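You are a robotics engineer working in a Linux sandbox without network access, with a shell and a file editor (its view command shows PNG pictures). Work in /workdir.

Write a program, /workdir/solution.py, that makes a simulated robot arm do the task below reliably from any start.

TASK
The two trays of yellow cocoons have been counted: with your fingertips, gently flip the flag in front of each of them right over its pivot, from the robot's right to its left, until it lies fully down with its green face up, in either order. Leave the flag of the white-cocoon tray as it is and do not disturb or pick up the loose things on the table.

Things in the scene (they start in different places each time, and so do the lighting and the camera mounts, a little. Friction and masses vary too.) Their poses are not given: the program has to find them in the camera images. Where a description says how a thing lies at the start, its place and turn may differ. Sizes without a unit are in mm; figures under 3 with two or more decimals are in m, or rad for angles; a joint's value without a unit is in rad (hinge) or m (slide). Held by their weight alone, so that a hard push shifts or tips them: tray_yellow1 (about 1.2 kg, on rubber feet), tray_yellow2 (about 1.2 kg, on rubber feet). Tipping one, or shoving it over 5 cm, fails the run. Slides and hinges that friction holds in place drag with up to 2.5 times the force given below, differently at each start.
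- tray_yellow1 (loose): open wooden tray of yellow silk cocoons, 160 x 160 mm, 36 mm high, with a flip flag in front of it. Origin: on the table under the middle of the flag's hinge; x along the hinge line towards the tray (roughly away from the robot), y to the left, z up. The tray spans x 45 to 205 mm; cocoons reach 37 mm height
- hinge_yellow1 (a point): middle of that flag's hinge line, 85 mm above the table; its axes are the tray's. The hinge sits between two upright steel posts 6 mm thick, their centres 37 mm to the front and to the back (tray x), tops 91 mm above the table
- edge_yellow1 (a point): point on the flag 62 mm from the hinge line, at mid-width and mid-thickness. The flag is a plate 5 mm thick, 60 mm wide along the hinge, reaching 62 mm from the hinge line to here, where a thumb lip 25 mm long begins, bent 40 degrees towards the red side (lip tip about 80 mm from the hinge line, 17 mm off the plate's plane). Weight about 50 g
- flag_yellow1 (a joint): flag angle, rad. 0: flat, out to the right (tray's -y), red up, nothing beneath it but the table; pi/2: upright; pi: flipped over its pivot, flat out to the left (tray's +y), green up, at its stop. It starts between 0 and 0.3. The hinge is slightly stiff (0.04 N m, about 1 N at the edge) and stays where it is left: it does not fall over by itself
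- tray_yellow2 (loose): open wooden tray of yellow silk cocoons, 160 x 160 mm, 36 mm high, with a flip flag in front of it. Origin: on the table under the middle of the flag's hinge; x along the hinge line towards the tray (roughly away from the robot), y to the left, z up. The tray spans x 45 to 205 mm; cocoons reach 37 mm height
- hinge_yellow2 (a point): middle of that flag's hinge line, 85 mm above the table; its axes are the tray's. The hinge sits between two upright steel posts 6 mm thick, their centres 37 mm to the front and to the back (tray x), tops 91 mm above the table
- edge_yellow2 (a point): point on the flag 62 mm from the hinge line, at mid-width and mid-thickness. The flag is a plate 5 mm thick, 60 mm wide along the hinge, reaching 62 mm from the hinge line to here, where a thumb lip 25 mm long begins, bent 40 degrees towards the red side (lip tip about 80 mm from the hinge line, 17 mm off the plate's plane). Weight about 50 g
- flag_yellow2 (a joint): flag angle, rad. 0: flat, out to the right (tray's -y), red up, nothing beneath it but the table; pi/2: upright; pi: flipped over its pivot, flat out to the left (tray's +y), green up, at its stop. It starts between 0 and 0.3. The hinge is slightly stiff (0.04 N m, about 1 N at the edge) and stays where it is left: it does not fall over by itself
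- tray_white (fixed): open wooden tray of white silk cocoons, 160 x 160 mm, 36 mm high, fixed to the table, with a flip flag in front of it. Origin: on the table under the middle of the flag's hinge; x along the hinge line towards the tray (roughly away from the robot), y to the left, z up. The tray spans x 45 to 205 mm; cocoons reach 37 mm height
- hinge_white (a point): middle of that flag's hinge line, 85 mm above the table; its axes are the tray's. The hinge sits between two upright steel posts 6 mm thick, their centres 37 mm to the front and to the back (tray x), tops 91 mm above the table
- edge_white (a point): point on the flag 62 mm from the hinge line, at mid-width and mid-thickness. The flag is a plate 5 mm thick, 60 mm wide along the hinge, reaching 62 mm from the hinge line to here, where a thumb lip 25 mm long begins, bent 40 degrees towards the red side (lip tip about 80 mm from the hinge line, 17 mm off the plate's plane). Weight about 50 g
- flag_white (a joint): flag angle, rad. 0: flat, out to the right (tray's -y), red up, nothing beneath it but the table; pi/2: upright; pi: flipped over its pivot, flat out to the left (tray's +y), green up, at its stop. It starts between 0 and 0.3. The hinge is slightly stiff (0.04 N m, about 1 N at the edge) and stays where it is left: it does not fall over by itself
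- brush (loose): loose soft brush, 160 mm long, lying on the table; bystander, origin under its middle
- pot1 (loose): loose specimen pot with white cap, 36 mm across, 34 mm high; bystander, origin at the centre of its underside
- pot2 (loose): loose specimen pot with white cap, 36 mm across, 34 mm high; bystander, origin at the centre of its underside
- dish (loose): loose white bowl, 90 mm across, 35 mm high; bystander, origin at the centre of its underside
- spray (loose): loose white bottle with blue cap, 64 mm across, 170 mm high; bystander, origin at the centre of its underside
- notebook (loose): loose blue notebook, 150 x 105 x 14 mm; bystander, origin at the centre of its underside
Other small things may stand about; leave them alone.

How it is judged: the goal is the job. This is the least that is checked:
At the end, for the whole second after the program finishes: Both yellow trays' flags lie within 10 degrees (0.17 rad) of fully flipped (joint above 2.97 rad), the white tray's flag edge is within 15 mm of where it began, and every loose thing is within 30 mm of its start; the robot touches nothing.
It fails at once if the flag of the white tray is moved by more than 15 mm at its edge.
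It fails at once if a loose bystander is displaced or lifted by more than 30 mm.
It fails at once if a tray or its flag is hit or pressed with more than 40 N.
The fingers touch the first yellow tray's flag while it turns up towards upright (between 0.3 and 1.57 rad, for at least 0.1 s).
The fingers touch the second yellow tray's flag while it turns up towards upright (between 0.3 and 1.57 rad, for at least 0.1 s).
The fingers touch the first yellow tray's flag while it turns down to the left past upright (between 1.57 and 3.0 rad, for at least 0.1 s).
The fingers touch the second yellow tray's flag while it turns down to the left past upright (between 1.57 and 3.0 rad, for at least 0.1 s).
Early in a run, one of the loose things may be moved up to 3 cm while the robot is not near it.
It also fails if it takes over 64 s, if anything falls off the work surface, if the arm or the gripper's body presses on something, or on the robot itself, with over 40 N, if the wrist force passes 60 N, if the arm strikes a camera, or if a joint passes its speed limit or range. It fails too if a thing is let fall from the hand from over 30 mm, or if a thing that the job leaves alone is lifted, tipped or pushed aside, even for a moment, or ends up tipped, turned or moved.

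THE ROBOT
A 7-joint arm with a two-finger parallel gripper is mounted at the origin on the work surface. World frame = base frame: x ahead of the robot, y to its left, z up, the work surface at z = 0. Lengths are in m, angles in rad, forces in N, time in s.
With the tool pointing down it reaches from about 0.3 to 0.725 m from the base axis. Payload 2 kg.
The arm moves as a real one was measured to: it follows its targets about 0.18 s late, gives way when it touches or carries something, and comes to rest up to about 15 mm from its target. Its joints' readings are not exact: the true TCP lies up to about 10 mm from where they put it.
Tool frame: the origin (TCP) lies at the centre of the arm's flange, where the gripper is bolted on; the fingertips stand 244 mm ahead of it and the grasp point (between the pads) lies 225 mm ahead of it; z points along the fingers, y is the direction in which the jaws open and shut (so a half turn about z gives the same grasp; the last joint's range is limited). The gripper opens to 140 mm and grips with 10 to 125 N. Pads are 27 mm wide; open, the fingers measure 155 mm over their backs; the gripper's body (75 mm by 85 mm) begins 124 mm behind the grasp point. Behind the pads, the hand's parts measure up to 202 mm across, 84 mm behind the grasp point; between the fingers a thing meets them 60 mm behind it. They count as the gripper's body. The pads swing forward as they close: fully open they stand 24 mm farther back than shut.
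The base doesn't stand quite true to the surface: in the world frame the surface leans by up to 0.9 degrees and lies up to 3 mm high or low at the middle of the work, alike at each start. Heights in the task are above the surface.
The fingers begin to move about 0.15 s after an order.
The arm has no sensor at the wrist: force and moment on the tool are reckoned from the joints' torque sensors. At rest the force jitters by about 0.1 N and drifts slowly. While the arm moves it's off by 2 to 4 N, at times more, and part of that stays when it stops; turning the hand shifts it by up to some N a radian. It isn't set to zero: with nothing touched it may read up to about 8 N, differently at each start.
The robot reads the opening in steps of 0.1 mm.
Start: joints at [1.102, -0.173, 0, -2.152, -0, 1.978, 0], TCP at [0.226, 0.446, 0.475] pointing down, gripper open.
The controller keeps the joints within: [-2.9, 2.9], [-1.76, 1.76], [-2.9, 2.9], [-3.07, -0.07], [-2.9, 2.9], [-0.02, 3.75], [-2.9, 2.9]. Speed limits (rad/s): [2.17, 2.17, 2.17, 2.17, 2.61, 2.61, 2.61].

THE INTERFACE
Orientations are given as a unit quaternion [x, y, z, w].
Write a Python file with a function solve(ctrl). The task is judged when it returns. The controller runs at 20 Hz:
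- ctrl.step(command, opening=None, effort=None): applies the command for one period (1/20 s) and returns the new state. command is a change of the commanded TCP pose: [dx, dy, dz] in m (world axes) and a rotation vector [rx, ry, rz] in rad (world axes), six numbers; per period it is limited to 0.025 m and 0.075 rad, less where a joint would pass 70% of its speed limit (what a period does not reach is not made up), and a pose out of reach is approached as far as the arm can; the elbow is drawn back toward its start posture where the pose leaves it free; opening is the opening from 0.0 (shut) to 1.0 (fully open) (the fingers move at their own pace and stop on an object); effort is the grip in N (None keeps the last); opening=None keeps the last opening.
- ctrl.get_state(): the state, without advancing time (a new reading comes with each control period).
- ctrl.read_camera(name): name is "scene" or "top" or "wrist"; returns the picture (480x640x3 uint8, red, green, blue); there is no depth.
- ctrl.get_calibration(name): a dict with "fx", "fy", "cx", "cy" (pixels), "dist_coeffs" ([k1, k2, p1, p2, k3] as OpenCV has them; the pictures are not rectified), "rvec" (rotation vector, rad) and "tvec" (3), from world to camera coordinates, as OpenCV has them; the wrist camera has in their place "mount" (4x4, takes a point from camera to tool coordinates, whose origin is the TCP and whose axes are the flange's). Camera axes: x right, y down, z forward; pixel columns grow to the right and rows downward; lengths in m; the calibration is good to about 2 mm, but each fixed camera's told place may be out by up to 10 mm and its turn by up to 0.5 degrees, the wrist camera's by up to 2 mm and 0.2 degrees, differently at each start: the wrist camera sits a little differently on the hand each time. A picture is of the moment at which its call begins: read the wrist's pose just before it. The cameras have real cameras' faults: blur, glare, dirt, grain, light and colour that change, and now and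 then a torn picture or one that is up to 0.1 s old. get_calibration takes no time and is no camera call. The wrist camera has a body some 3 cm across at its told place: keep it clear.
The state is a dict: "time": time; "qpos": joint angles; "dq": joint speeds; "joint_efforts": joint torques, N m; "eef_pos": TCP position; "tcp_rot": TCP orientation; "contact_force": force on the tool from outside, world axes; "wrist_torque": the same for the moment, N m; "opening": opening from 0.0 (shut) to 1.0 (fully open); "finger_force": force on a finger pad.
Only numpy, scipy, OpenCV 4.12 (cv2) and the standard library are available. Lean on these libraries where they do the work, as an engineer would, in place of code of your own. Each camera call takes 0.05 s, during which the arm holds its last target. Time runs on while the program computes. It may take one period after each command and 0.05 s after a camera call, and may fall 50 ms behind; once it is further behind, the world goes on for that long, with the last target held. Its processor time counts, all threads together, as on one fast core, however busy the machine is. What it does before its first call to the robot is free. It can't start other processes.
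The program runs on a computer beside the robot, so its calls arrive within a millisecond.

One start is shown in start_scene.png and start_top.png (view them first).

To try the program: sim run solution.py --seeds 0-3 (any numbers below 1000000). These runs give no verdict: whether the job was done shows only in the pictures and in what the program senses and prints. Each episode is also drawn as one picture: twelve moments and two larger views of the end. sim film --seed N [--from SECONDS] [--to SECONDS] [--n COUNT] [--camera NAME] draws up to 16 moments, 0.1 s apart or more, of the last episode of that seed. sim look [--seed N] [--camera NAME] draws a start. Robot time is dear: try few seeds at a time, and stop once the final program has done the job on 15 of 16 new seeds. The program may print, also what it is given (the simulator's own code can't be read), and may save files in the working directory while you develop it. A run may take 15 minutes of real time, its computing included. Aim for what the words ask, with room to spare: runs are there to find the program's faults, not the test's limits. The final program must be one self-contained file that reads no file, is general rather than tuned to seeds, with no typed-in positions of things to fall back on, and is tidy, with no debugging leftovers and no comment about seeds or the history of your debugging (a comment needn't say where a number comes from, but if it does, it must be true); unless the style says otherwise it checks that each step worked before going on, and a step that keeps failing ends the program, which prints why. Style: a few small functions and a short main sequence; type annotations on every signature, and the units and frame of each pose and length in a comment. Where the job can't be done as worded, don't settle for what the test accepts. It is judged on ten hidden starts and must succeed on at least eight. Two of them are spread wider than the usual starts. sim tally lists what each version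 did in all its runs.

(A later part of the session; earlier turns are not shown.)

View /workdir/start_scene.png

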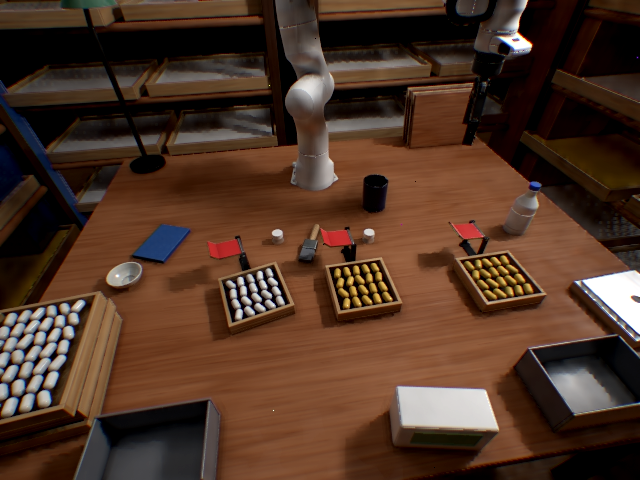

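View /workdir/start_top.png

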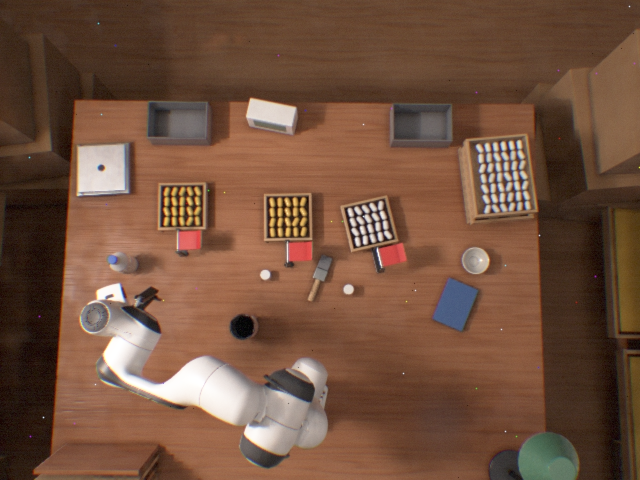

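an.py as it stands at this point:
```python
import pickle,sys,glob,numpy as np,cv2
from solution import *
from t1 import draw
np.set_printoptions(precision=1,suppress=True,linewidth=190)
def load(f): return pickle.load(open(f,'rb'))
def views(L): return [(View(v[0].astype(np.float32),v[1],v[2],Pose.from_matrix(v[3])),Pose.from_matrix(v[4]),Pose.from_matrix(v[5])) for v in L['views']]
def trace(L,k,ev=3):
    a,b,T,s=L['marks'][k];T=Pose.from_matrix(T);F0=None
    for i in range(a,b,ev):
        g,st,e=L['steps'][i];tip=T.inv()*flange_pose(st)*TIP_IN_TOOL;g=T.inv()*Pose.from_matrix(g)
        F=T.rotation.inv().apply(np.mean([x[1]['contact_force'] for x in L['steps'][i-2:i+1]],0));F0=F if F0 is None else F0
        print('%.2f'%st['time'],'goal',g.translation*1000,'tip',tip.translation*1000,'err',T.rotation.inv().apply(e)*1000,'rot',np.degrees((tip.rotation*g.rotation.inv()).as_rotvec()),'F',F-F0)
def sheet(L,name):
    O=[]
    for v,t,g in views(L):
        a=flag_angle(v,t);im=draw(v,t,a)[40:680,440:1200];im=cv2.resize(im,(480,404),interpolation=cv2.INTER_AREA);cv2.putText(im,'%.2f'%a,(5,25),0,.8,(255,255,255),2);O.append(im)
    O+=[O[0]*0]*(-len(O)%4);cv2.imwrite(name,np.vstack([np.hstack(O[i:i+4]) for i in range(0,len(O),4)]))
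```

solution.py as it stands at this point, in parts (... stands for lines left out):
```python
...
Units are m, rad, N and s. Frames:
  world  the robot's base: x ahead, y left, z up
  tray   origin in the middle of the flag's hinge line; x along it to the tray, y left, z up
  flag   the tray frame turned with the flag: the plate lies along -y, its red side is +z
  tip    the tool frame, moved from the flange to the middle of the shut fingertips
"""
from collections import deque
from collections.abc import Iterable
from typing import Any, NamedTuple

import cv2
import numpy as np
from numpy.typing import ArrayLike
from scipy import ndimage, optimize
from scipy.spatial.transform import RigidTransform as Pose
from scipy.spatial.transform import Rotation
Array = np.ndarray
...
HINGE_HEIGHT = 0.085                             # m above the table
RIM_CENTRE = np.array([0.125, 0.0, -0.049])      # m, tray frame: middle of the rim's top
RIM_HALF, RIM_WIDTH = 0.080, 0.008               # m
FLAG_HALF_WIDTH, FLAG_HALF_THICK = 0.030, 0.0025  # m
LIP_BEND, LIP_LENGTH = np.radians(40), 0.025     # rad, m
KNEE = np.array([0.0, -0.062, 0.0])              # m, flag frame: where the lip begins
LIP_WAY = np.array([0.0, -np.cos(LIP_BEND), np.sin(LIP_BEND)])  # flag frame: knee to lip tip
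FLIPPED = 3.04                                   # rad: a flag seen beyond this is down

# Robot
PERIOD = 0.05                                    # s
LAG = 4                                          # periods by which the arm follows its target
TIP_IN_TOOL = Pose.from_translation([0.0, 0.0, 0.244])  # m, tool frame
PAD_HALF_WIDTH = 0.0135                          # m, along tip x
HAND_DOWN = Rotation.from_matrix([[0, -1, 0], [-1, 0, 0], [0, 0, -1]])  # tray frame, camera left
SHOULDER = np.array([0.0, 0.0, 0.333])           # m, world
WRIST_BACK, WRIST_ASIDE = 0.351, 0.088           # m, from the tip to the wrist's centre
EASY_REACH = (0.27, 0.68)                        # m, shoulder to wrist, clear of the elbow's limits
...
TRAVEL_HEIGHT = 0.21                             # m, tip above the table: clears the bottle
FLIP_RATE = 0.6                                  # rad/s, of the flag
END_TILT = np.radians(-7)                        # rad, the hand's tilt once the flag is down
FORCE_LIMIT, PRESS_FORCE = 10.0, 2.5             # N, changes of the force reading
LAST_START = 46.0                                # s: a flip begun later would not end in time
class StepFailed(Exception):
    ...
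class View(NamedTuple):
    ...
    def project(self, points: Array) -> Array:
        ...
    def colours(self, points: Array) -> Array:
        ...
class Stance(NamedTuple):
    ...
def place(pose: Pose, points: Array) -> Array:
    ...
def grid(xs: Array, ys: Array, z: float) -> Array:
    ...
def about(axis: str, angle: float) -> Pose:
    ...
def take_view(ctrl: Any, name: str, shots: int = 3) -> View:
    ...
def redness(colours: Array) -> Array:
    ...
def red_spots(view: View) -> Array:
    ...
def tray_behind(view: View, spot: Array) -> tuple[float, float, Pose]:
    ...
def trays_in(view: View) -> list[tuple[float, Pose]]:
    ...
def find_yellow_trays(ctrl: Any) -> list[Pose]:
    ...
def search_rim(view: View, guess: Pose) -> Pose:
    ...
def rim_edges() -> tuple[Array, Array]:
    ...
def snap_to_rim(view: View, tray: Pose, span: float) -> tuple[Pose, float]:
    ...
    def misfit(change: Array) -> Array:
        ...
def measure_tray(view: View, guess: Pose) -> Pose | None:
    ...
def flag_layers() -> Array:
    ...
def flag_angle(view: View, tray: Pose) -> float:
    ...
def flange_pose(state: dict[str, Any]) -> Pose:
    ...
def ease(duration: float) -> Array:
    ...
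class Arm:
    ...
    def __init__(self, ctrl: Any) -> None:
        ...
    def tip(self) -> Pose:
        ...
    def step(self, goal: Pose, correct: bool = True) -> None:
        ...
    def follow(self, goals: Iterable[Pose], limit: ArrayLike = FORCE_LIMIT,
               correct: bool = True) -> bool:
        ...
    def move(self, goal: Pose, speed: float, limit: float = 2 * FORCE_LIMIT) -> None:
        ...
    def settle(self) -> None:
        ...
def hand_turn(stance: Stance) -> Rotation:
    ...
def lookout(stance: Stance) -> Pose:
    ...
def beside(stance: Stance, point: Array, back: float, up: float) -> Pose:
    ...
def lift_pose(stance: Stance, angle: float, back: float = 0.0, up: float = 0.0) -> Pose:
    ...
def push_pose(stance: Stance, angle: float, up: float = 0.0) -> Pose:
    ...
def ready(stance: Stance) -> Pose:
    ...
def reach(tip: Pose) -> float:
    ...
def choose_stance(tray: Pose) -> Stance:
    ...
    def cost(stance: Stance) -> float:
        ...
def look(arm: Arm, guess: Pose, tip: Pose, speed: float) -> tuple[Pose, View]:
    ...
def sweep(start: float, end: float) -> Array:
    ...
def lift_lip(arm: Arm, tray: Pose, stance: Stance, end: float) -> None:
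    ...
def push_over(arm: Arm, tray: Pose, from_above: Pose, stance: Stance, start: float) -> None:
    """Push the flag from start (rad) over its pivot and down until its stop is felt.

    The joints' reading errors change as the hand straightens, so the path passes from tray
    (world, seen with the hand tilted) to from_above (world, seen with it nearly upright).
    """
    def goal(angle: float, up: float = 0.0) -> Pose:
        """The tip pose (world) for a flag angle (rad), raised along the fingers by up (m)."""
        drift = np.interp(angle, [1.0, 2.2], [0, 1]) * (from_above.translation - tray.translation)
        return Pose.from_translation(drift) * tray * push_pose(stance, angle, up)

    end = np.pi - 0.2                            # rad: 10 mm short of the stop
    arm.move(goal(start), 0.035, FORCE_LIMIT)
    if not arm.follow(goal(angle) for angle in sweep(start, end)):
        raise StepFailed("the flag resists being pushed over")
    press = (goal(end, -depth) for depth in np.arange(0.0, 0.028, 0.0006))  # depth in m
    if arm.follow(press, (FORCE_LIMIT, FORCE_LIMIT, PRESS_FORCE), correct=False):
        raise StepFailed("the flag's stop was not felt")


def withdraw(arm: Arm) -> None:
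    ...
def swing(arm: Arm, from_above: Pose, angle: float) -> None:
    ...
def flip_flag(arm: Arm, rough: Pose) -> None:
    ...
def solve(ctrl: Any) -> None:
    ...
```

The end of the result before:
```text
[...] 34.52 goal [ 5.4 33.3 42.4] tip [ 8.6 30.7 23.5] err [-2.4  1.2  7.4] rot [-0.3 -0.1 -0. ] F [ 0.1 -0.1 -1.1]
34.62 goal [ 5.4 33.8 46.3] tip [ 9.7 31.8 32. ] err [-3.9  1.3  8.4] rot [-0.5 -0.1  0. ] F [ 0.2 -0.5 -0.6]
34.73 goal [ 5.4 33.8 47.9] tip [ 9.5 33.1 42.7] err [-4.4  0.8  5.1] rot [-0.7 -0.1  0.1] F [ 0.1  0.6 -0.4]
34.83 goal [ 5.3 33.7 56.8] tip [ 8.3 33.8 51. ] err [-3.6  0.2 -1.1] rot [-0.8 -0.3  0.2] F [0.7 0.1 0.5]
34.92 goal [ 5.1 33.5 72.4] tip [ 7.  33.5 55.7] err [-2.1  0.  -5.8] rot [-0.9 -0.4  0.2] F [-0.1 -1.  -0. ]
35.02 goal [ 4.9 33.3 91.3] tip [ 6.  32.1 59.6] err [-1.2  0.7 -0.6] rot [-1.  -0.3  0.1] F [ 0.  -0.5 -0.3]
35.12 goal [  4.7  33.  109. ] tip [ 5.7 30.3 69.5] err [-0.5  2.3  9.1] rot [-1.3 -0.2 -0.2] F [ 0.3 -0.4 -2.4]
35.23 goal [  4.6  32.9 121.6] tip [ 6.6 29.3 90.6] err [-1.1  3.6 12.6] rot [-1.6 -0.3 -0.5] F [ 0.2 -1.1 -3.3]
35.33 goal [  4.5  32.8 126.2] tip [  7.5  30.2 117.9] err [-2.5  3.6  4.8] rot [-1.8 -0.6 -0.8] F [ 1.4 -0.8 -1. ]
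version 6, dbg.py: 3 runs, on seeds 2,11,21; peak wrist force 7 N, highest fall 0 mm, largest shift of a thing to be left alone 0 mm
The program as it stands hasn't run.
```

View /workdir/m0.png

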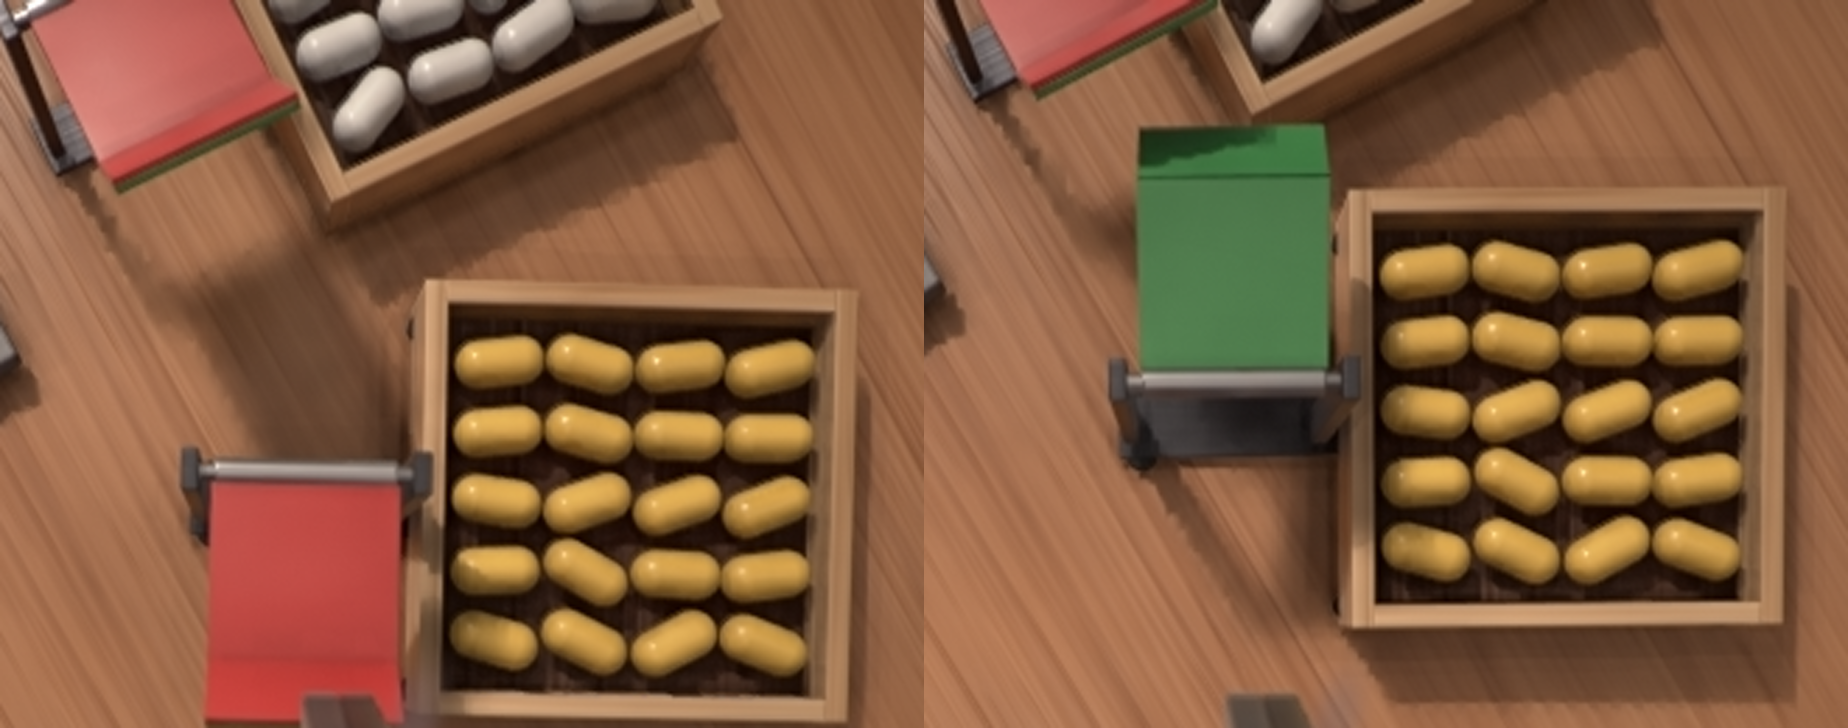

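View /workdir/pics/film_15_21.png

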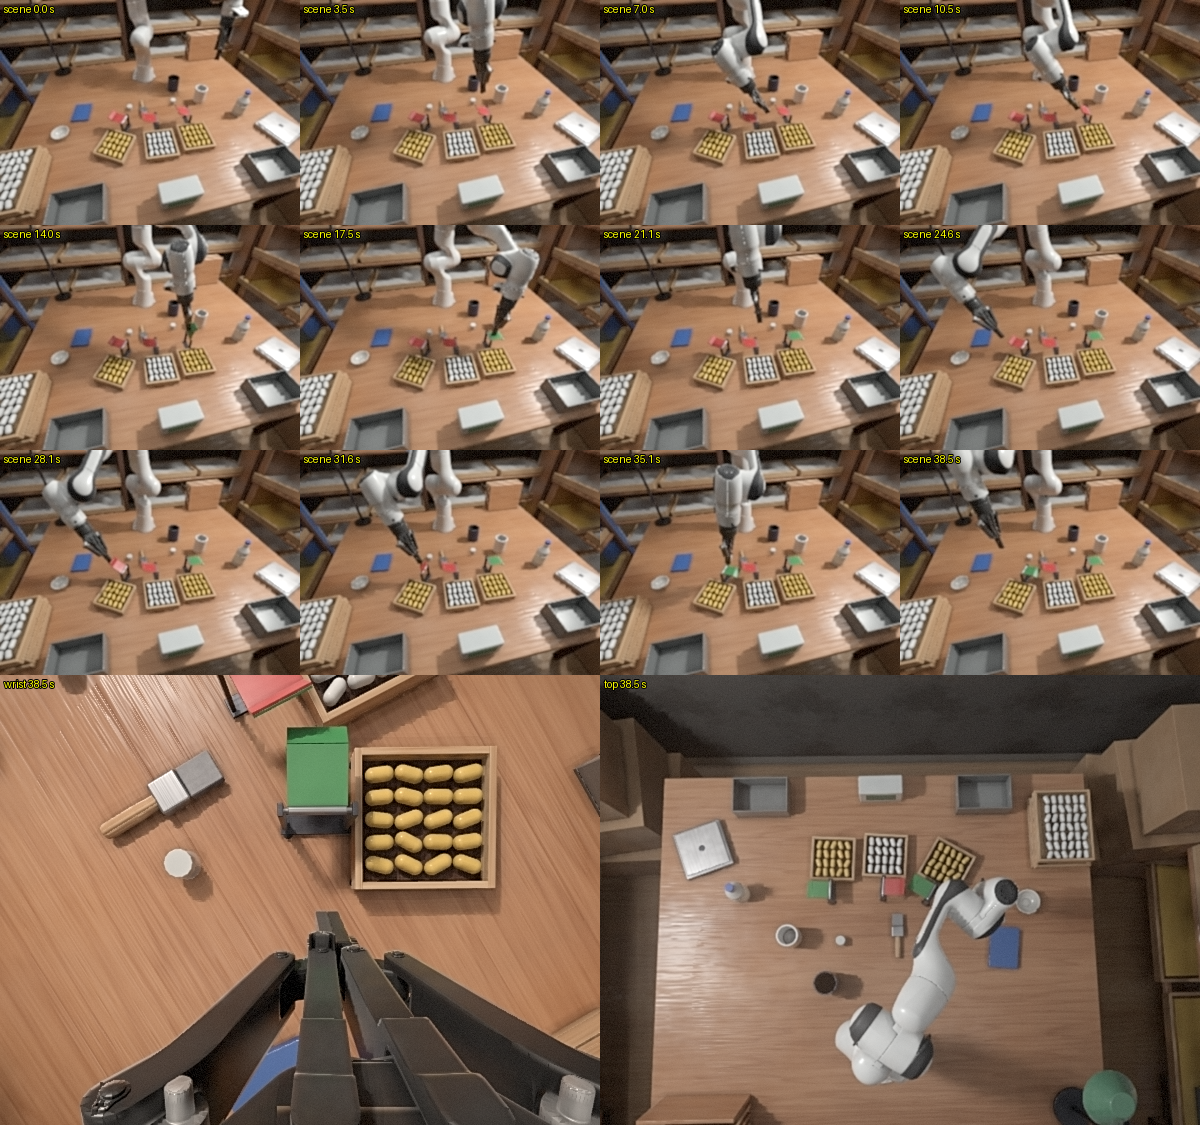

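```bash
cd /workdir; python3 - <<'E'
s=open('solution.py').read()
s=s.replace('''    press = (goal(end, -depth) for depth in np.arange(0.0, 0.028, 0.0006))  # depth in m
    if arm.follow(press, (FORCE_LIMIT, FORCE_LIMIT, PRESS_FORCE), correct=False):''','''    press = (goal(end, -depth) for depth in np.arange(0.0, 0.03, 0.0006))  # depth in m
    arm.follow(islice(press, 12), correct=False)  # takes up the hinge's own friction first
    if arm.follow(press, (FORCE_LIMIT, FORCE_LIMIT, PRESS_FORCE), correct=False):''')
s=s.replace("from collections.abc import Iterable\n","from collections.abc import Iterable\nfrom itertools import islice\n")
s=s.replace("10.0, 2.5 ","10.0, 3.0 ").replace("FLIPPED = 3.04","FLIPPED = 3.07")
open('solution.py','w').write(s)
E
cat > t4.py <<'E'
from an import *
rng=np.random.default_rng(0);O=[]
for f in sorted(glob.glob('data/run*'))[2:]:
    for v,t,g in views(load(f)):
        a=flag_angle(v,t)
        if a<3: continue
        R=[]
        for amp,bloom in ((120,60),(200,100),(255,150)):
            c=place(t*about('x',-a),flag_layers())[2];m=np.zeros((480,640),np.float32);px=v.project(c)
            cv2.fillConvexPoly(m,cv2.convexHull(px.astype(np.int32)),1);b=cv2.GaussianBlur(m,(0,0),40);b/=b.max()
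            im=(v.image+amp*m[...,None]+bloom*b[...,None]*[.9,.95,1.1]+rng.normal(0,3,v.image.shape)).clip(0,255).astype(np.float32)
            v2=v._replace(image=im);t2=measure_tray(v2,t);R.append(np.nan if t2 is None else flag_angle(v2,t2))
            if len(O)<12 and rng.random()<.3:O.append(im[:260,240:560,::-1].astype(np.uint8))
        print('%.2f'%a,['%.2f'%r for r in R])
O=O[:8];cv2.imwrite('m.png',np.vstack([np.hstack(O[:4]),np.hstack(O[4:])]))
E
OMP_NUM_THREADS=1 python3 t4.py
cat solution.py wrap.txt > dbg2.py; cat >> dbg2.py <<'E'
_cs,_sw=choose_stance,sweep
_n=[0]
def choose_stance(tray):
    s=_cs(tray)
    return s._replace(tilt=np.radians(5),lean=np.radians(30)) if tray.translation[1]<0 else s
def sweep(a,b):
    _n[0]+=1
    if _n[0]==2:
        def g():
            yield from _sw(a,1.9)
            raise StepFailed('forced')
        return g()
    return _sw(a,b)
E
sim run dbg2.py --seeds 6
```

View /workdir/m.png

```text
3.15 ['3.15', '3.14', '3.14']
3.14 ['3.14', '3.14', '3.14']
3.14 ['3.14', '3.17', '3.26']
3.15 ['3.15', '3.06', '3.03']
3.14 ['3.14', '3.14', '3.14']
3.14 ['3.14', '3.12', '3.12']
3.15 ['3.15', '3.15', '3.15']
3.14 ['3.14', '3.15', '3.14']
3.15 ['3.15', '3.15', '3.15']
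3.14 ['3.14', '3.14', '3.14']
3.17 ['3.17', '3.15', '3.15']
3.06 ['3.05', '3.05', '3.03']
3.15 ['3.15', '3.15', '3.15']
3.15 ['3.14', '3.15', '3.15']
3.18 ['3.17', '3.17', '3.17']
3.15 ['3.15', '3.15', '3.15']
seed 6: ran (49.73 s, 1.43 s of it while the program computed)
  peaks (forces smoothed over 0.04 s; joint_speed as a share of its limit): {'wrist_N': 4.51, 'joint_speed': 0.67}
  printed:
    t=4.8 moved [ 7.7 -7.8  6.5] [-0.7 -0.3 -1.8] z 91.5
    stance [30.  0.  0.] 0.0
    t=6.7 moved [-5.1  2.7 -3.3] [-0.1  0.5  0.4] z 88.1
    Drawing back: forced.
    t=16.6 moved [ 0.  -0.5 -0. ] [-0. -0. -0.] z 91.5
    Flag at [0.55 0.18] m seen at 1.83 rad.
    stance [30.  0.  0.] 1.8349999999999997
    t=18.6 moved [-4.9  3.2 -3.3] [-0.   0.5  0.3] z 88.1
    t=28.1 moved [0.3 0.1 0.3] [ 0.   0.  -0.1] z 91.8
    Flag at [0.55 0.18] m seen at 3.14 rad.
    t=32.0 moved [-6.8  1.8  1.7] [-0.2  1.2 -0.1] z 86.7
    stance [ 5. 30.  0.] 0.0
    t=33.7 moved [1.4 0.  0.4] [-0.1 -0.3  0. ] z 87.1
    t=48.1 moved [-0.1 -1.1  0.2] [-0.2 -0.1 -0. ] z 86.9
    Flag at [ 0.48 -0.33] m seen at 3.14 rad.
    Both yellow trays' flags are flipped.
    data/run_1799215268152848902.pkl
seed 6 drawn, picture: /workdir/pics/film_16_6.png
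1 run
```

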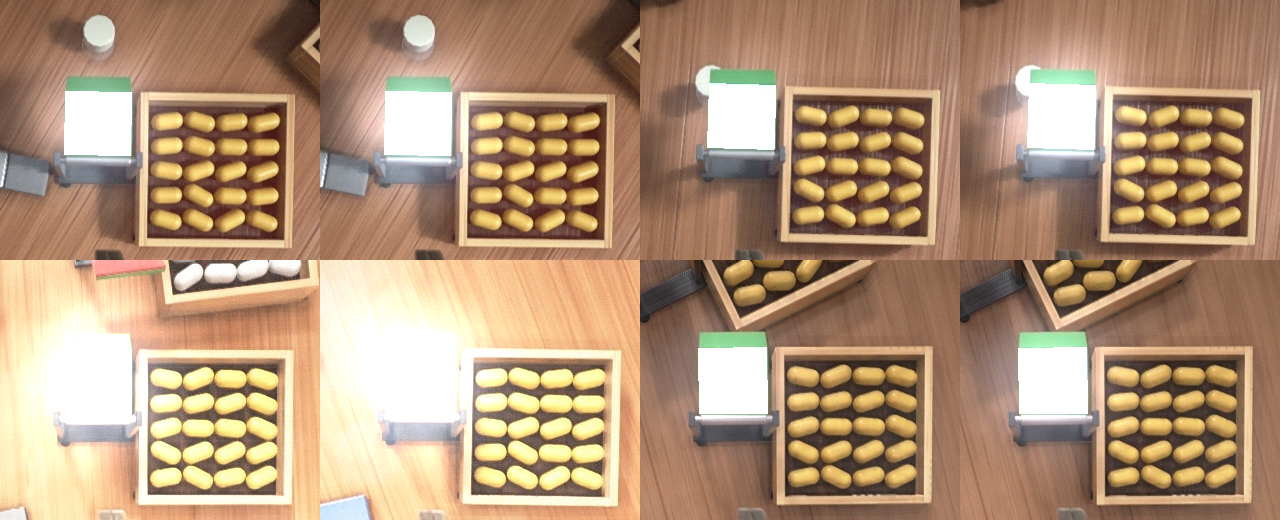

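```bash
cd /workdir; cat solution.py; awk 'length>100{print FILENAME": "FNR}' solution.py
```

```text
"""Flip the flags of the two yellow-cocoon trays with the shut fingertips.

A fixed camera finds the trays, and the wrist camera measures each yellow one by its rim. The
hand leans to the right, slips its fingertips under the thumb lip, follows the flag round its
hinge and presses it lightly onto its stop. The wrist camera then checks the flag's angle.

Units are m, rad, N and s. Frames:
  world  the robot's base: x ahead, y left, z up
  tray   origin in the middle of the flag's hinge line; x along it to the tray, y left, z up
  flag   the tray frame turned with the flag: the plate lies along -y, its red side is +z
  tip    the tool frame, moved from the flange to the middle of the shut fingertips
"""
from collections import deque
from collections.abc import Iterable
from itertools import islice
from typing import Any, NamedTuple

import cv2
import numpy as np
from numpy.typing import ArrayLike
from scipy import ndimage, optimize
from scipy.spatial.transform import RigidTransform as Pose
from scipy.spatial.transform import Rotation

Array = np.ndarray

# Tray and flag
HINGE_HEIGHT = 0.085                             # m above the table
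RIM_CENTRE = np.array([0.125, 0.0, -0.049])      # m, tray frame: middle of the rim's top
RIM_HALF, RIM_WIDTH = 0.080, 0.008               # m
FLAG_HALF_WIDTH, FLAG_HALF_THICK = 0.030, 0.0025  # m
LIP_BEND, LIP_LENGTH = np.radians(40), 0.025     # rad, m
KNEE = np.array([0.0, -0.062, 0.0])              # m, flag frame: where the lip begins
LIP_WAY = np.array([0.0, -np.cos(LIP_BEND), np.sin(LIP_BEND)])  # flag frame: knee to lip tip
FLIPPED = 3.07                                   # rad: a flag seen beyond this is down

# Robot
PERIOD = 0.05                                    # s
LAG = 4                                          # periods by which the arm follows its target
TIP_IN_TOOL = Pose.from_translation([0.0, 0.0, 0.244])  # m, tool frame
PAD_HALF_WIDTH = 0.0135                          # m, along tip x
HAND_DOWN = Rotation.from_matrix([[0, -1, 0], [-1, 0, 0], [0, 0, -1]])  # tray frame, camera left
SHOULDER = np.array([0.0, 0.0, 0.333])           # m, world
WRIST_BACK, WRIST_ASIDE = 0.351, 0.088           # m, from the tip to the wrist's centre
EASY_REACH = (0.27, 0.68)                        # m, shoulder to wrist, clear of the elbow's limits

# Motion
TRAVEL_HEIGHT = 0.21                             # m, tip above the table: clears the bottle
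FLIP_RATE = 0.6                                  # rad/s, of the flag
END_TILT = np.radians(-7)                        # rad, the hand's tilt once the flag is down
FORCE_LIMIT, PRESS_FORCE = 10.0, 3.0             # N, changes of the force reading
LAST_START = 46.0                                # s: a flip begun later would not end in time


class StepFailed(Exception):
    """A step did not work; the message says why."""


class View(NamedTuple):
    """A picture with its camera's model."""

    image: Array       # red, green, blue as float32
    matrix: Array      # pixels
    distortion: Array
    camera: Pose       # world to camera, m

    def project(self, points: Array) -> Array:
        """Pixels (column, row) of points (m, world), in the same arrangement."""
        pixels, _ = cv2.projectPoints(points.reshape(-1, 1, 3), self.camera.rotation.as_rotvec(),
                                      self.camera.translation, self.matrix, self.distortion)
        return pixels.reshape(*points.shape[:-1], 2)

    def colours(self, points: Array) -> Array:
        """Colours seen at a two-dimensional arrangement of points (m, world)."""
        return cv2.remap(self.image, self.project(points).astype(np.float32), None,
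                         cv2.INTER_LINEAR, borderMode=cv2.BORDER_REPLICATE)


class Stance(NamedTuple):
    """How the hand is held over a tray (rad)."""

    tilt: float  # about tray x: the flange leans to the right
    lean: float  # about tray y: the flange leans towards the robot
    spin: float  # about the fingers: keeps the last joint off its limit


def place(pose: Pose, points: Array) -> Array:
    """Any arrangement of points (m) taken from a pose's own frame to its parent frame."""
    return pose.apply(points.reshape(-1, 3)).reshape(points.shape)


def grid(xs: Array, ys: Array, z: float) -> Array:
    """A level grid of points (m), x down the rows and y along the columns."""
    return np.stack(np.broadcast_arrays(xs[:, None], ys[None, :], z), axis=-1)


def about(axis: str, angle: float) -> Pose:
    """A pure turn (rad) about an axis."""
    return Pose.from_rotation(Rotation.from_euler(axis, angle))


def take_view(ctrl: Any, name: str, shots: int = 3) -> View:
    """The median of a few pictures, which removes grain and tears; the arm must be at rest."""
    cal, state = ctrl.get_calibration(name), ctrl.get_state()
    if name == "wrist":
        camera = (flange_pose(state) * Pose.from_matrix(cal["mount"])).inv()
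    else:
        camera = Pose.from_components(cal["tvec"], Rotation.from_rotvec(cal["rvec"]))
    image = np.sort([ctrl.read_camera(name) for _ in range(shots)], axis=0)[shots // 2]
    matrix = np.array([[cal["fx"], 0, cal["cx"]], [0, cal["fy"], cal["cy"]], [0, 0, 1]])
    return View(image.astype(np.float32), matrix, np.asarray(cal["dist_coeffs"]), camera)


# ---------------------------------------------------------------- finding the trays

def redness(colours: Array) -> Array:
    """High on the red face, even a pale one; low on wood, yellow, grey and blue."""
    red, green, blue = np.moveaxis(colours, -1, 0)
    return np.minimum(red - 2 * green + blue, 2 * (red - green))


def red_spots(view: View) -> Array:
    """Middles (m, world) of the flag-like red patches in front of the robot, reddest first."""
    points = grid(np.arange(0.25, 0.85, 0.003), np.arange(-0.6, 0.6, 0.003), HINGE_HEIGHT + 0.01)
    red = redness(view.colours(points))
    score = cv2.GaussianBlur(cv2.blur(red, (21, 17)) - cv2.blur(red, (51, 51)), (0, 0), 2)
    peaks = (score == ndimage.maximum_filter(score, 31)) & (score > 8)
    return points[peaks][np.argsort(-score[peaks])[:6]]


def tray_behind(view: View, spot: Array) -> tuple[float, float, Pose]:
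    """The best tray for a flag seen at spot (m, world): texture, yellowness, pose (world)."""
    inside = np.linspace(-0.069, 0.069, 47)      # m
    floor = grid(inside, inside, -0.006) + RIM_CENTRE  # m, tray frame
    from_flag = Pose.from_translation([0.0, 0.04, -0.01])  # m: tray origin from the flag's middle
    found = []
    for yaw in np.radians(np.arange(-54, 55, 3)):
        tray = Pose.from_translation(spot) * about("z", yaw) * from_flag
        colours = view.colours(place(tray, floor))
        light = np.log(cv2.GaussianBlur(colours.mean(axis=2), (0, 0), 0.7) + 20)
        gaps = np.sqrt(cv2.blur(cv2.morphologyEx(light, cv2.MORPH_BLACKHAT, np.ones((9, 9))),
                                (5, 5)).clip(0))
        _, green, blue = colours[light >= np.median(light)].T
        found.append((gaps.mean() - gaps.std(), np.median((green - blue) / (green + 20)), tray))
    return max(found, key=lambda entry: entry[0])


def trays_in(view: View) -> list[tuple[float, Pose]]:
    """Yellowness and rough pose (world) of the trays behind the three reddest flags."""
    trays: list[tuple[float, Pose]] = []
    for spot in red_spots(view):
        texture, yellowness, tray = tray_behind(view, spot)
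        apart = [np.linalg.norm(tray.apply(RIM_CENTRE) - other.apply(RIM_CENTRE))
                 for _, other in trays]          # m
        if texture > 0.2 and min(apart, default=1.0) > 1.5 * RIM_HALF:
            trays.append((yellowness, tray))
    return trays[:3]


def find_yellow_trays(ctrl: Any) -> list[Pose]:
    """Rough poses (world) of the yellow trays, the left one first."""
    for name in ("top", "scene") * 2:
        trays = sorted(trays_in(take_view(ctrl, name)), key=lambda entry: entry[0])
        if len(trays) == 3 and trays[1][0] - trays[0][0] > 0.08:
            return sorted((tray for _, tray in trays[1:]), key=lambda tray: -tray.translation[1])
    raise StepFailed("the fixed cameras do not show one white and two yellow trays with flags")


# ---------------------------------------------------------------- measuring a tray and its flag

def search_rim(view: View, guess: Pose) -> Pose:
    """The tray pose (world) within 8 cm and 15 degrees of guess whose rim shows brightest."""
    cell, slack = 0.002, 40                      # m; cells
    steps = np.arange(-44 - slack, 45 + slack) * cell
    from_rim = np.abs(grid(steps, steps, 0.0)).max(axis=2) - (RIM_HALF - RIM_WIDTH / 2)
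    template = np.cos(np.pi * from_rim / RIM_WIDTH) * (np.abs(from_rim) < 1.5 * RIM_WIDTH)
    template = np.where(template < 0, template / 2, template)[slack:-slack, slack:-slack]
    found = []
    for yaw in np.radians(np.arange(-15, 16, 3)):
        centre = guess * Pose.from_translation(RIM_CENTRE) * about("z", yaw)
        light = np.log(view.colours(place(centre, grid(steps, steps, 0.0)))[..., 1] + 20)
        ridges = np.tanh((light - cv2.GaussianBlur(light, (0, 0), 4)) / 0.05)
        match = cv2.matchTemplate(ridges, template.astype(np.float32), cv2.TM_CCORR)
        _, score, _, (column, row) = cv2.minMaxLoc(match)
        shift = np.array([row - slack, column - slack, 0]) * cell
        found.append((score, centre * Pose.from_translation(shift - RIM_CENTRE)))
    return max(found, key=lambda entry: entry[0])[1]


def rim_edges() -> tuple[Array, Array]:
    """Points (m, tray frame) on the two edges of the rim's top, and directions onto the wood."""
    points, onto = [], []
    for quarter in range(4):
        side = about("z", quarter * np.pi / 2)
        for half, way in ((RIM_HALF, -1.0), (RIM_HALF - RIM_WIDTH, 1.0)):
            line = grid(np.array([half]), np.linspace(-0.066, 0.066, 23), 0.0)[0]
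            points.append(side.apply(line) + RIM_CENTRE)
            onto.append(side.apply(np.tile([way, 0.0, 0.0], (len(line), 1))))
    return np.vstack(points), np.vstack(onto)


def snap_to_rim(view: View, tray: Pose, span: float) -> tuple[Pose, float]:
    """Fit the tray pose (world) to the edges within span (m) of its rim. Also gives the share
    of edge points that agree on the third-best side: one side may be hidden."""
    points, onto = rim_edges()
    offsets = np.arange(-span, span, 0.00025)    # m
    profiles = view.colours(place(tray, points[:, None] + offsets[:, None] * onto[:, None]))
    rise = ndimage.gaussian_filter1d(profiles[..., 1], 3, axis=1, order=1, mode="nearest")
    seen = view.project(tray.apply(points + offsets[rise.argmax(axis=1), None] * onto))
    along = view.project(tray.apply(points + 0.001 * np.cross(onto, [0, 0, 1])))
    along -= view.project(tray.apply(points))
    normals = along[:, ::-1] * [1, -1] / np.linalg.norm(along, axis=1, keepdims=True)

    def misfit(change: Array) -> Array:
        """Pixels by which each edge is missed, then a pull towards a level tray."""
        moved = tray * Pose.from_exp_coords(change)
        missed = ((view.project(moved.apply(points)) - seen) * normals).sum(axis=1)
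        return np.r_[missed, np.tile(moved.rotation.apply([0, 0, 1])[:2] / 0.03, 4)]

    fit = optimize.least_squares(misfit, np.zeros(6), loss="cauchy", f_scale=0.7, x_scale=0.01,
                                 max_nfev=12)
    agreeing = (np.abs(fit.fun[:len(points)]) < 1.0).reshape(4, -1).mean(axis=1)
    return tray * Pose.from_exp_coords(fit.x), np.sort(agreeing)[1]


def measure_tray(view: View, guess: Pose) -> Pose | None:
    """The tray's pose (world) in a wrist view, or None if its rim cannot be made out."""
    for rise in (0.0, 0.01, -0.01):              # m: the guessed height may be out
        tray = search_rim(view, Pose.from_translation([0.0, 0.0, rise]) * guess)
        for span in (0.007, 0.004, 0.003):
            tray, agreeing = snap_to_rim(view, tray, span)
        if agreeing > 0.5 and abs(tray.translation[2] - HINGE_HEIGHT) < 0.025:
            return tray
    return None


def flag_layers() -> Array:
    """Corners (m, flag frame) of the plate's and the lip's red layer, then of their green one."""
    layers = []
    for thick in (FLAG_HALF_THICK, -FLAG_HALF_THICK):
        for ends in ((0.08 * KNEE, KNEE), (KNEE, KNEE + LIP_LENGTH * LIP_WAY)):
            out = np.cross(ends[1] - ends[0], [1, 0, 0])
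            layers.append([end + depth * out / np.linalg.norm(out) + [x, 0, 0] for end in ends
                           for depth in (0, thick) for x in (-FLAG_HALF_WIDTH, FLAG_HALF_WIDTH)])
    return np.array(layers)


def flag_angle(view: View, tray: Pose) -> float:
    """The angle (rad) at which a drawing of the flag best covers the red and the green seen."""
    red, green, blue = np.moveaxis(view.image, -1, 0)
    evidence = (np.tanh((redness(view.image) - np.median(redness(view.image)) - 20) / 20),
                np.tanh((green - np.maximum(red, blue)) / 20))
    eye, layers = view.camera.inv().translation, flag_layers()  # m, world; m, flag frame
    angles, scores = np.arange(-0.1, 3.3, 0.015), []
    for angle in angles:
        corners = place(tray * about("x", -angle), layers)
        pixels = np.round(view.project(corners) * 16).astype(np.int32)
        drawing = np.zeros(red.shape, np.uint8)
        for layer in np.argsort(-np.linalg.norm(corners.mean(axis=1) - eye, axis=1)):
            cv2.fillConvexPoly(drawing, cv2.convexHull(pixels[layer]), 1 + int(layer) // 2, shift=4)
        scores.append(evidence[0][drawing == 1].sum() + evidence[1][drawing == 2].sum())
    return float(angles[np.argmax(scores)])


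# ---------------------------------------------------------------- moving the arm

def flange_pose(state: dict[str, Any]) -> Pose:
    """The tool frame (world) as the joints report it."""
    return Pose.from_components(state["eef_pos"], Rotation.from_quat(state["tcp_rot"]))


def ease(duration: float) -> Array:
    """Shares of the way, one for each period, that start and end at rest (duration in s)."""
    return (1 - np.cos(np.linspace(0, np.pi, int(duration / PERIOD) + 1)[1:])) / 2


class Arm:
    """Steers the shut fingertips, with feedback against the sag and friction of the joints."""

    def __init__(self, ctrl: Any) -> None:
        self.ctrl = ctrl
        self.goals = deque([self.tip()] * LAG, maxlen=LAG)  # recent tip goals, world
        self.error = np.zeros(3)                 # m, world: where the tip is due, less where it is
        self.forces = deque([ctrl.get_state()["contact_force"]], maxlen=4)  # N, world

    def tip(self) -> Pose:
        """The tip frame (world) as the joints report it."""
        return flange_pose(self.ctrl.get_state()) * TIP_IN_TOOL

    def step(self, goal: Pose, correct: bool = True) -> None:
        """One period towards a tip pose (world). Without the proportional-integral correction
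        the arm stays soft."""
        tip, due, last = self.tip(), self.goals[0], self.goals[-1]
        shift = goal.translation - last.translation
        turn = (goal.rotation * last.rotation.inv()).as_rotvec()
        if correct:
            error = due.translation - tip.translation
            shift += (error - self.error) + 0.18 * error
            turn += 0.03 * (due.rotation * tip.rotation.inv()).as_rotvec()
            self.error = error
        shift -= np.cross(turn, goal.rotation.apply(TIP_IN_TOOL.translation))
        self.forces.append(self.ctrl.step(np.r_[shift, turn], 0.0, 20.0)["contact_force"])
        self.goals.append(goal)

    def follow(self, goals: Iterable[Pose], limit: ArrayLike = FORCE_LIMIT,
               correct: bool = True) -> bool:
        """Pass through tip poses (world); False if the force along a world axis changed by
        more than limit (N) first."""
        before = np.mean(self.forces, axis=0)
        for goal in goals:
            self.step(goal, correct)
            if np.any(np.abs(np.mean(self.forces, axis=0) - before) > limit):
                self.goals.extend([self.tip()] * LAG)
                return False
        return True

    def move(self, goal: Pose, speed: float, limit: float = 2 * FORCE_LIMIT) -> None:
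        """Go straight to a tip pose (world) at a mean speed (m/s)."""
        start = self.goals[-1]
        shift = goal.translation - start.translation
        turn = (goal.rotation * start.rotation.inv()).as_rotvec()
        duration = max(0.5, np.linalg.norm(shift) / speed, np.linalg.norm(turn) / 0.7)
        line = (Pose.from_components(start.translation + share * shift,
                                     Rotation.from_rotvec(share * turn) * start.rotation)
                for share in ease(duration))
        if not self.follow(line, limit):
            raise StepFailed(f"the hand met something on its way to {goal.translation.round(3)}")

    def settle(self) -> None:
        """Let the tip catch up with its goal and come to rest."""
        for period in range(20):
            before = self.tip().translation      # m, world
            self.step(self.goals[-1], correct=period < LAG)
            if period > 2 * LAG and np.linalg.norm(self.tip().translation - before) < 0.0002:
                break
        if np.linalg.norm(self.tip().translation - self.goals[-1].translation) > 0.03:
            raise StepFailed(f"the hand cannot reach {self.goals[-1].translation.round(3)}")


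# ---------------------------------------------------------------- flipping a flag

def hand_turn(stance: Stance) -> Rotation:
    """The tip frame's orientation in the tray frame."""
    return Rotation.from_euler("XYZ", [stance.tilt, -stance.lean, stance.spin]) * HAND_DOWN


def lookout(stance: Stance) -> Pose:
    """A tip pose (tray frame) at travel height from which the camera sees tray and flag."""
    return Pose.from_components([0.0, -0.105, TRAVEL_HEIGHT - HINGE_HEIGHT],
                                hand_turn(stance._replace(tilt=np.radians(10))))


def beside(stance: Stance, point: Array, back: float, up: float) -> Pose:
    """The tip pose (tray frame) that has the fingertips' left corner at a point (m, tray frame),
    then drawn back to the right and up along the fingers (m)."""
    offset = about("x", stance.tilt).apply([0.0, -PAD_HALF_WIDTH - back, up])
    return Pose.from_components(point + offset, hand_turn(stance))


def lift_pose(stance: Stance, angle: float, back: float = 0.0, up: float = 0.0) -> Pose:
    """The tip pose (tray frame) whose side carries the lip's tip at a flag angle (rad).
    The fingers creep upwards along the lip, so that friction helps to lift it."""
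    overlap = 0.027 - 0.012 * angle              # m of finger below the lip's tip
    lip_tip = KNEE + LIP_LENGTH * LIP_WAY + [0.0, -0.0016, -0.0019]  # m, flag frame: green edge
    return beside(stance, about("x", -angle).apply(lip_tip), back, up - overlap)


def push_pose(stance: Stance, angle: float, up: float = 0.0) -> Pose:
    """The tip pose (tray frame) that pushes the plate's green face at a flag angle (rad).
    The fingertips keep well inside the knee, as on the lip's slope they would wedge, and creep
    outwards while the flag rises, so that friction lifts it and does not drag the tray."""
    inside = np.interp(angle, [0.4, 1.4, 2.4], [0.020, 0.011, 0.013])  # m
    stance = stance._replace(tilt=np.interp(angle, [1.0, 2.9], [stance.tilt, END_TILT]))
    flag, knee = about("x", -angle), KNEE - [0.0, 0.0, FLAG_HALF_THICK]
    if angle + stance.tilt < np.pi / 2:          # the knee still rests on the fingers' side
        return beside(stance, flag.apply(knee), 0.0, up - inside)
    return beside(stance, flag.apply(knee + [0.0, inside, 0.0]), 0.0, up)


def ready(stance: Stance) -> Pose:
    """The tip pose (tray frame) from which the fingers slide down past the lip. It lies higher
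    for an upright hand, which keeps the whole tray in the picture."""
    return lift_pose(stance, 0.0, 0.016, 0.11 - 0.11 * stance.tilt)


def reach(tip: Pose) -> float:
    """The distance (m) from the shoulder to the wrist's centre for a tip pose (world)."""
    fingers = tip.rotation.apply([0, 0, 1])
    arm = tip.translation - WRIST_BACK * fingers - SHOULDER
    aside = arm - (arm @ fingers) * fingers
    return np.linalg.norm(arm - WRIST_ASIDE * aside / np.linalg.norm(aside))


def choose_stance(tray: Pose) -> Stance:
    """The stance with the most tilt and least lean that the arm reaches with ease."""
    x, y, _ = tray.inv().translation             # m, tray frame: the robot's base
    spin = max(0.0, np.arctan2(-y, -x) - 0.8)

    def cost(stance: Stance) -> float:
        """Rad given away in tilt and lean, with a heavy charge for straining the reach."""
        reaches = np.array([reach(tray * pose)
                            for pose in (lookout(stance), ready(stance), push_pose(stance, np.pi))])
        strain = np.abs(reaches - reaches.clip(*EASY_REACH)).max()
        return 0.7 * stance.lean - stance.tilt + 30 * strain

    return min((Stance(np.radians(tilt), np.radians(lean), spin)
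                for tilt in range(5, 31, 5) for lean in range(0, 31, 5)), key=cost)


def look(arm: Arm, guess: Pose, tip: Pose, speed: float) -> tuple[Pose, View]:
    """Move to a tip pose (tray frame) at speed (m/s) and measure the tray (world) afresh,
    from farther back if glare or the fingers hide it."""
    for back in (0.0, 0.03, 0.06):               # m, along the fingers
        arm.move(guess * tip * Pose.from_translation([0.0, 0.0, -back]), speed)
        arm.settle()
        view = take_view(arm.ctrl, "wrist")
        tray = measure_tray(view, guess)
        if tray is not None:
            return tray, view
    raise StepFailed(f"the wrist camera cannot make out the tray near {guess.translation.round(2)}")


def sweep(start: float, end: float) -> Array:
    """Flag angles (rad), one for each period, of a gentle stroke."""
    return start + (end - start) * ease((end - start) / FLIP_RATE + 0.4)


def lift_lip(arm: Arm, tray: Pose, stance: Stance, end: float) -> None:
    """From the ready pose, raise the flag by its lip to end (rad) and let go; tray in world."""
    arm.move(tray * lift_pose(stance, 0.0, 0.014), 0.045, FORCE_LIMIT)
    arm.move(tray * lift_pose(stance, 0.0), 0.025, FORCE_LIMIT)
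    if not arm.follow(tray * lift_pose(stance, angle) for angle in sweep(0.0, end)):
        raise StepFailed("the flag resists being lifted")
    arm.move(tray * lift_pose(stance, end, 0.010), 0.025, FORCE_LIMIT)


def push_over(arm: Arm, tray: Pose, from_above: Pose, stance: Stance, start: float) -> None:
    """Push the flag from start (rad) over its pivot and down until its stop is felt.

    The joints' reading errors change as the hand straightens, so the path passes from tray
    (world, seen with the hand tilted) to from_above (world, seen with it nearly upright).
    """
    def goal(angle: float, up: float = 0.0) -> Pose:
        """The tip pose (world) for a flag angle (rad), raised along the fingers by up (m)."""
        drift = np.interp(angle, [1.0, 2.2], [0, 1]) * (from_above.translation - tray.translation)
        return Pose.from_translation(drift) * tray * push_pose(stance, angle, up)

    end = np.pi - 0.2                            # rad: 10 mm short of the stop
    arm.move(goal(start), 0.035, FORCE_LIMIT)
    if not arm.follow(goal(angle) for angle in sweep(start, end)):
        raise StepFailed("the flag resists being pushed over")
    press = (goal(end, -depth) for depth in np.arange(0.0, 0.03, 0.0006))  # depth in m
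    arm.follow(islice(press, 12), correct=False)  # takes up the hinge's own friction first
    if arm.follow(press, (FORCE_LIMIT, FORCE_LIMIT, PRESS_FORCE), correct=False):
        raise StepFailed("the flag's stop was not felt")


def withdraw(arm: Arm) -> None:
    """Draw the fingers back along themselves, then rise to travel height."""
    arm.move(arm.goals[-1] * Pose.from_translation([0.0, 0.0, -0.03]), 0.05)
    rise = TRAVEL_HEIGHT - arm.goals[-1].translation[2]  # m
    arm.move(Pose.from_translation([0.0, 0.0, rise]) * arm.goals[-1], 0.12)


def swing(arm: Arm, from_above: Pose, angle: float) -> None:
    """One try at a flag that stands at angle (rad); from_above is its tray's pose (world)."""
    stance = choose_stance(from_above)
    tray, _ = look(arm, from_above, ready(stance), 0.1)
    lifted = np.radians(60) - stance.tilt        # rad: from here the fingers' side clears the lip
    start = max(lifted - 0.12, angle - 0.35)     # rad: safely behind the flag
    try:
        if angle < lifted + 0.2:
            lift_lip(arm, tray, stance, lifted)
        else:
            arm.move(tray * push_pose(stance, start, 0.05), 0.1)
        push_over(arm, tray, from_above, stance, start)
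    except StepFailed as reason:
        print(f"Drawing back: {reason}.")
    withdraw(arm)


def flip_flag(arm: Arm, rough: Pose) -> None:
    """Flip the flag of the tray at a rough pose (world), again if it is not seen to be down."""
    above = lookout(choose_stance(rough))
    tray, _ = look(arm, rough, above, 0.2)
    if np.linalg.norm(tray.translation - rough.translation) > 0.045:
        tray, _ = look(arm, tray, above, 0.1)
    angle = 0.0
    for _ in range(3):
        if arm.ctrl.get_state()["time"] > LAST_START:
            raise StepFailed("there is no time left for another flip")
        swing(arm, tray, angle)
        tray, view = look(arm, tray, above, 0.15)
        angle = flag_angle(view, tray)
        print(f"Flag at {tray.translation[:2].round(2)} m seen at {angle:.2f} rad.")
        if angle > FLIPPED:
            return
    raise StepFailed("the flag is not down after three tries")


def solve(ctrl: Any) -> None:
    """Flip the left flag first, so that no flipped flag lies in the way of the fingers."""
    try:
        trays = find_yellow_trays(ctrl)
        arm = Arm(ctrl)
        for tray in trays:
            flip_flag(arm, tray)
        print("Both yellow trays' flags are flipped.")
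    except StepFailed as reason:
        print(f"Stopped: {reason}.")
```

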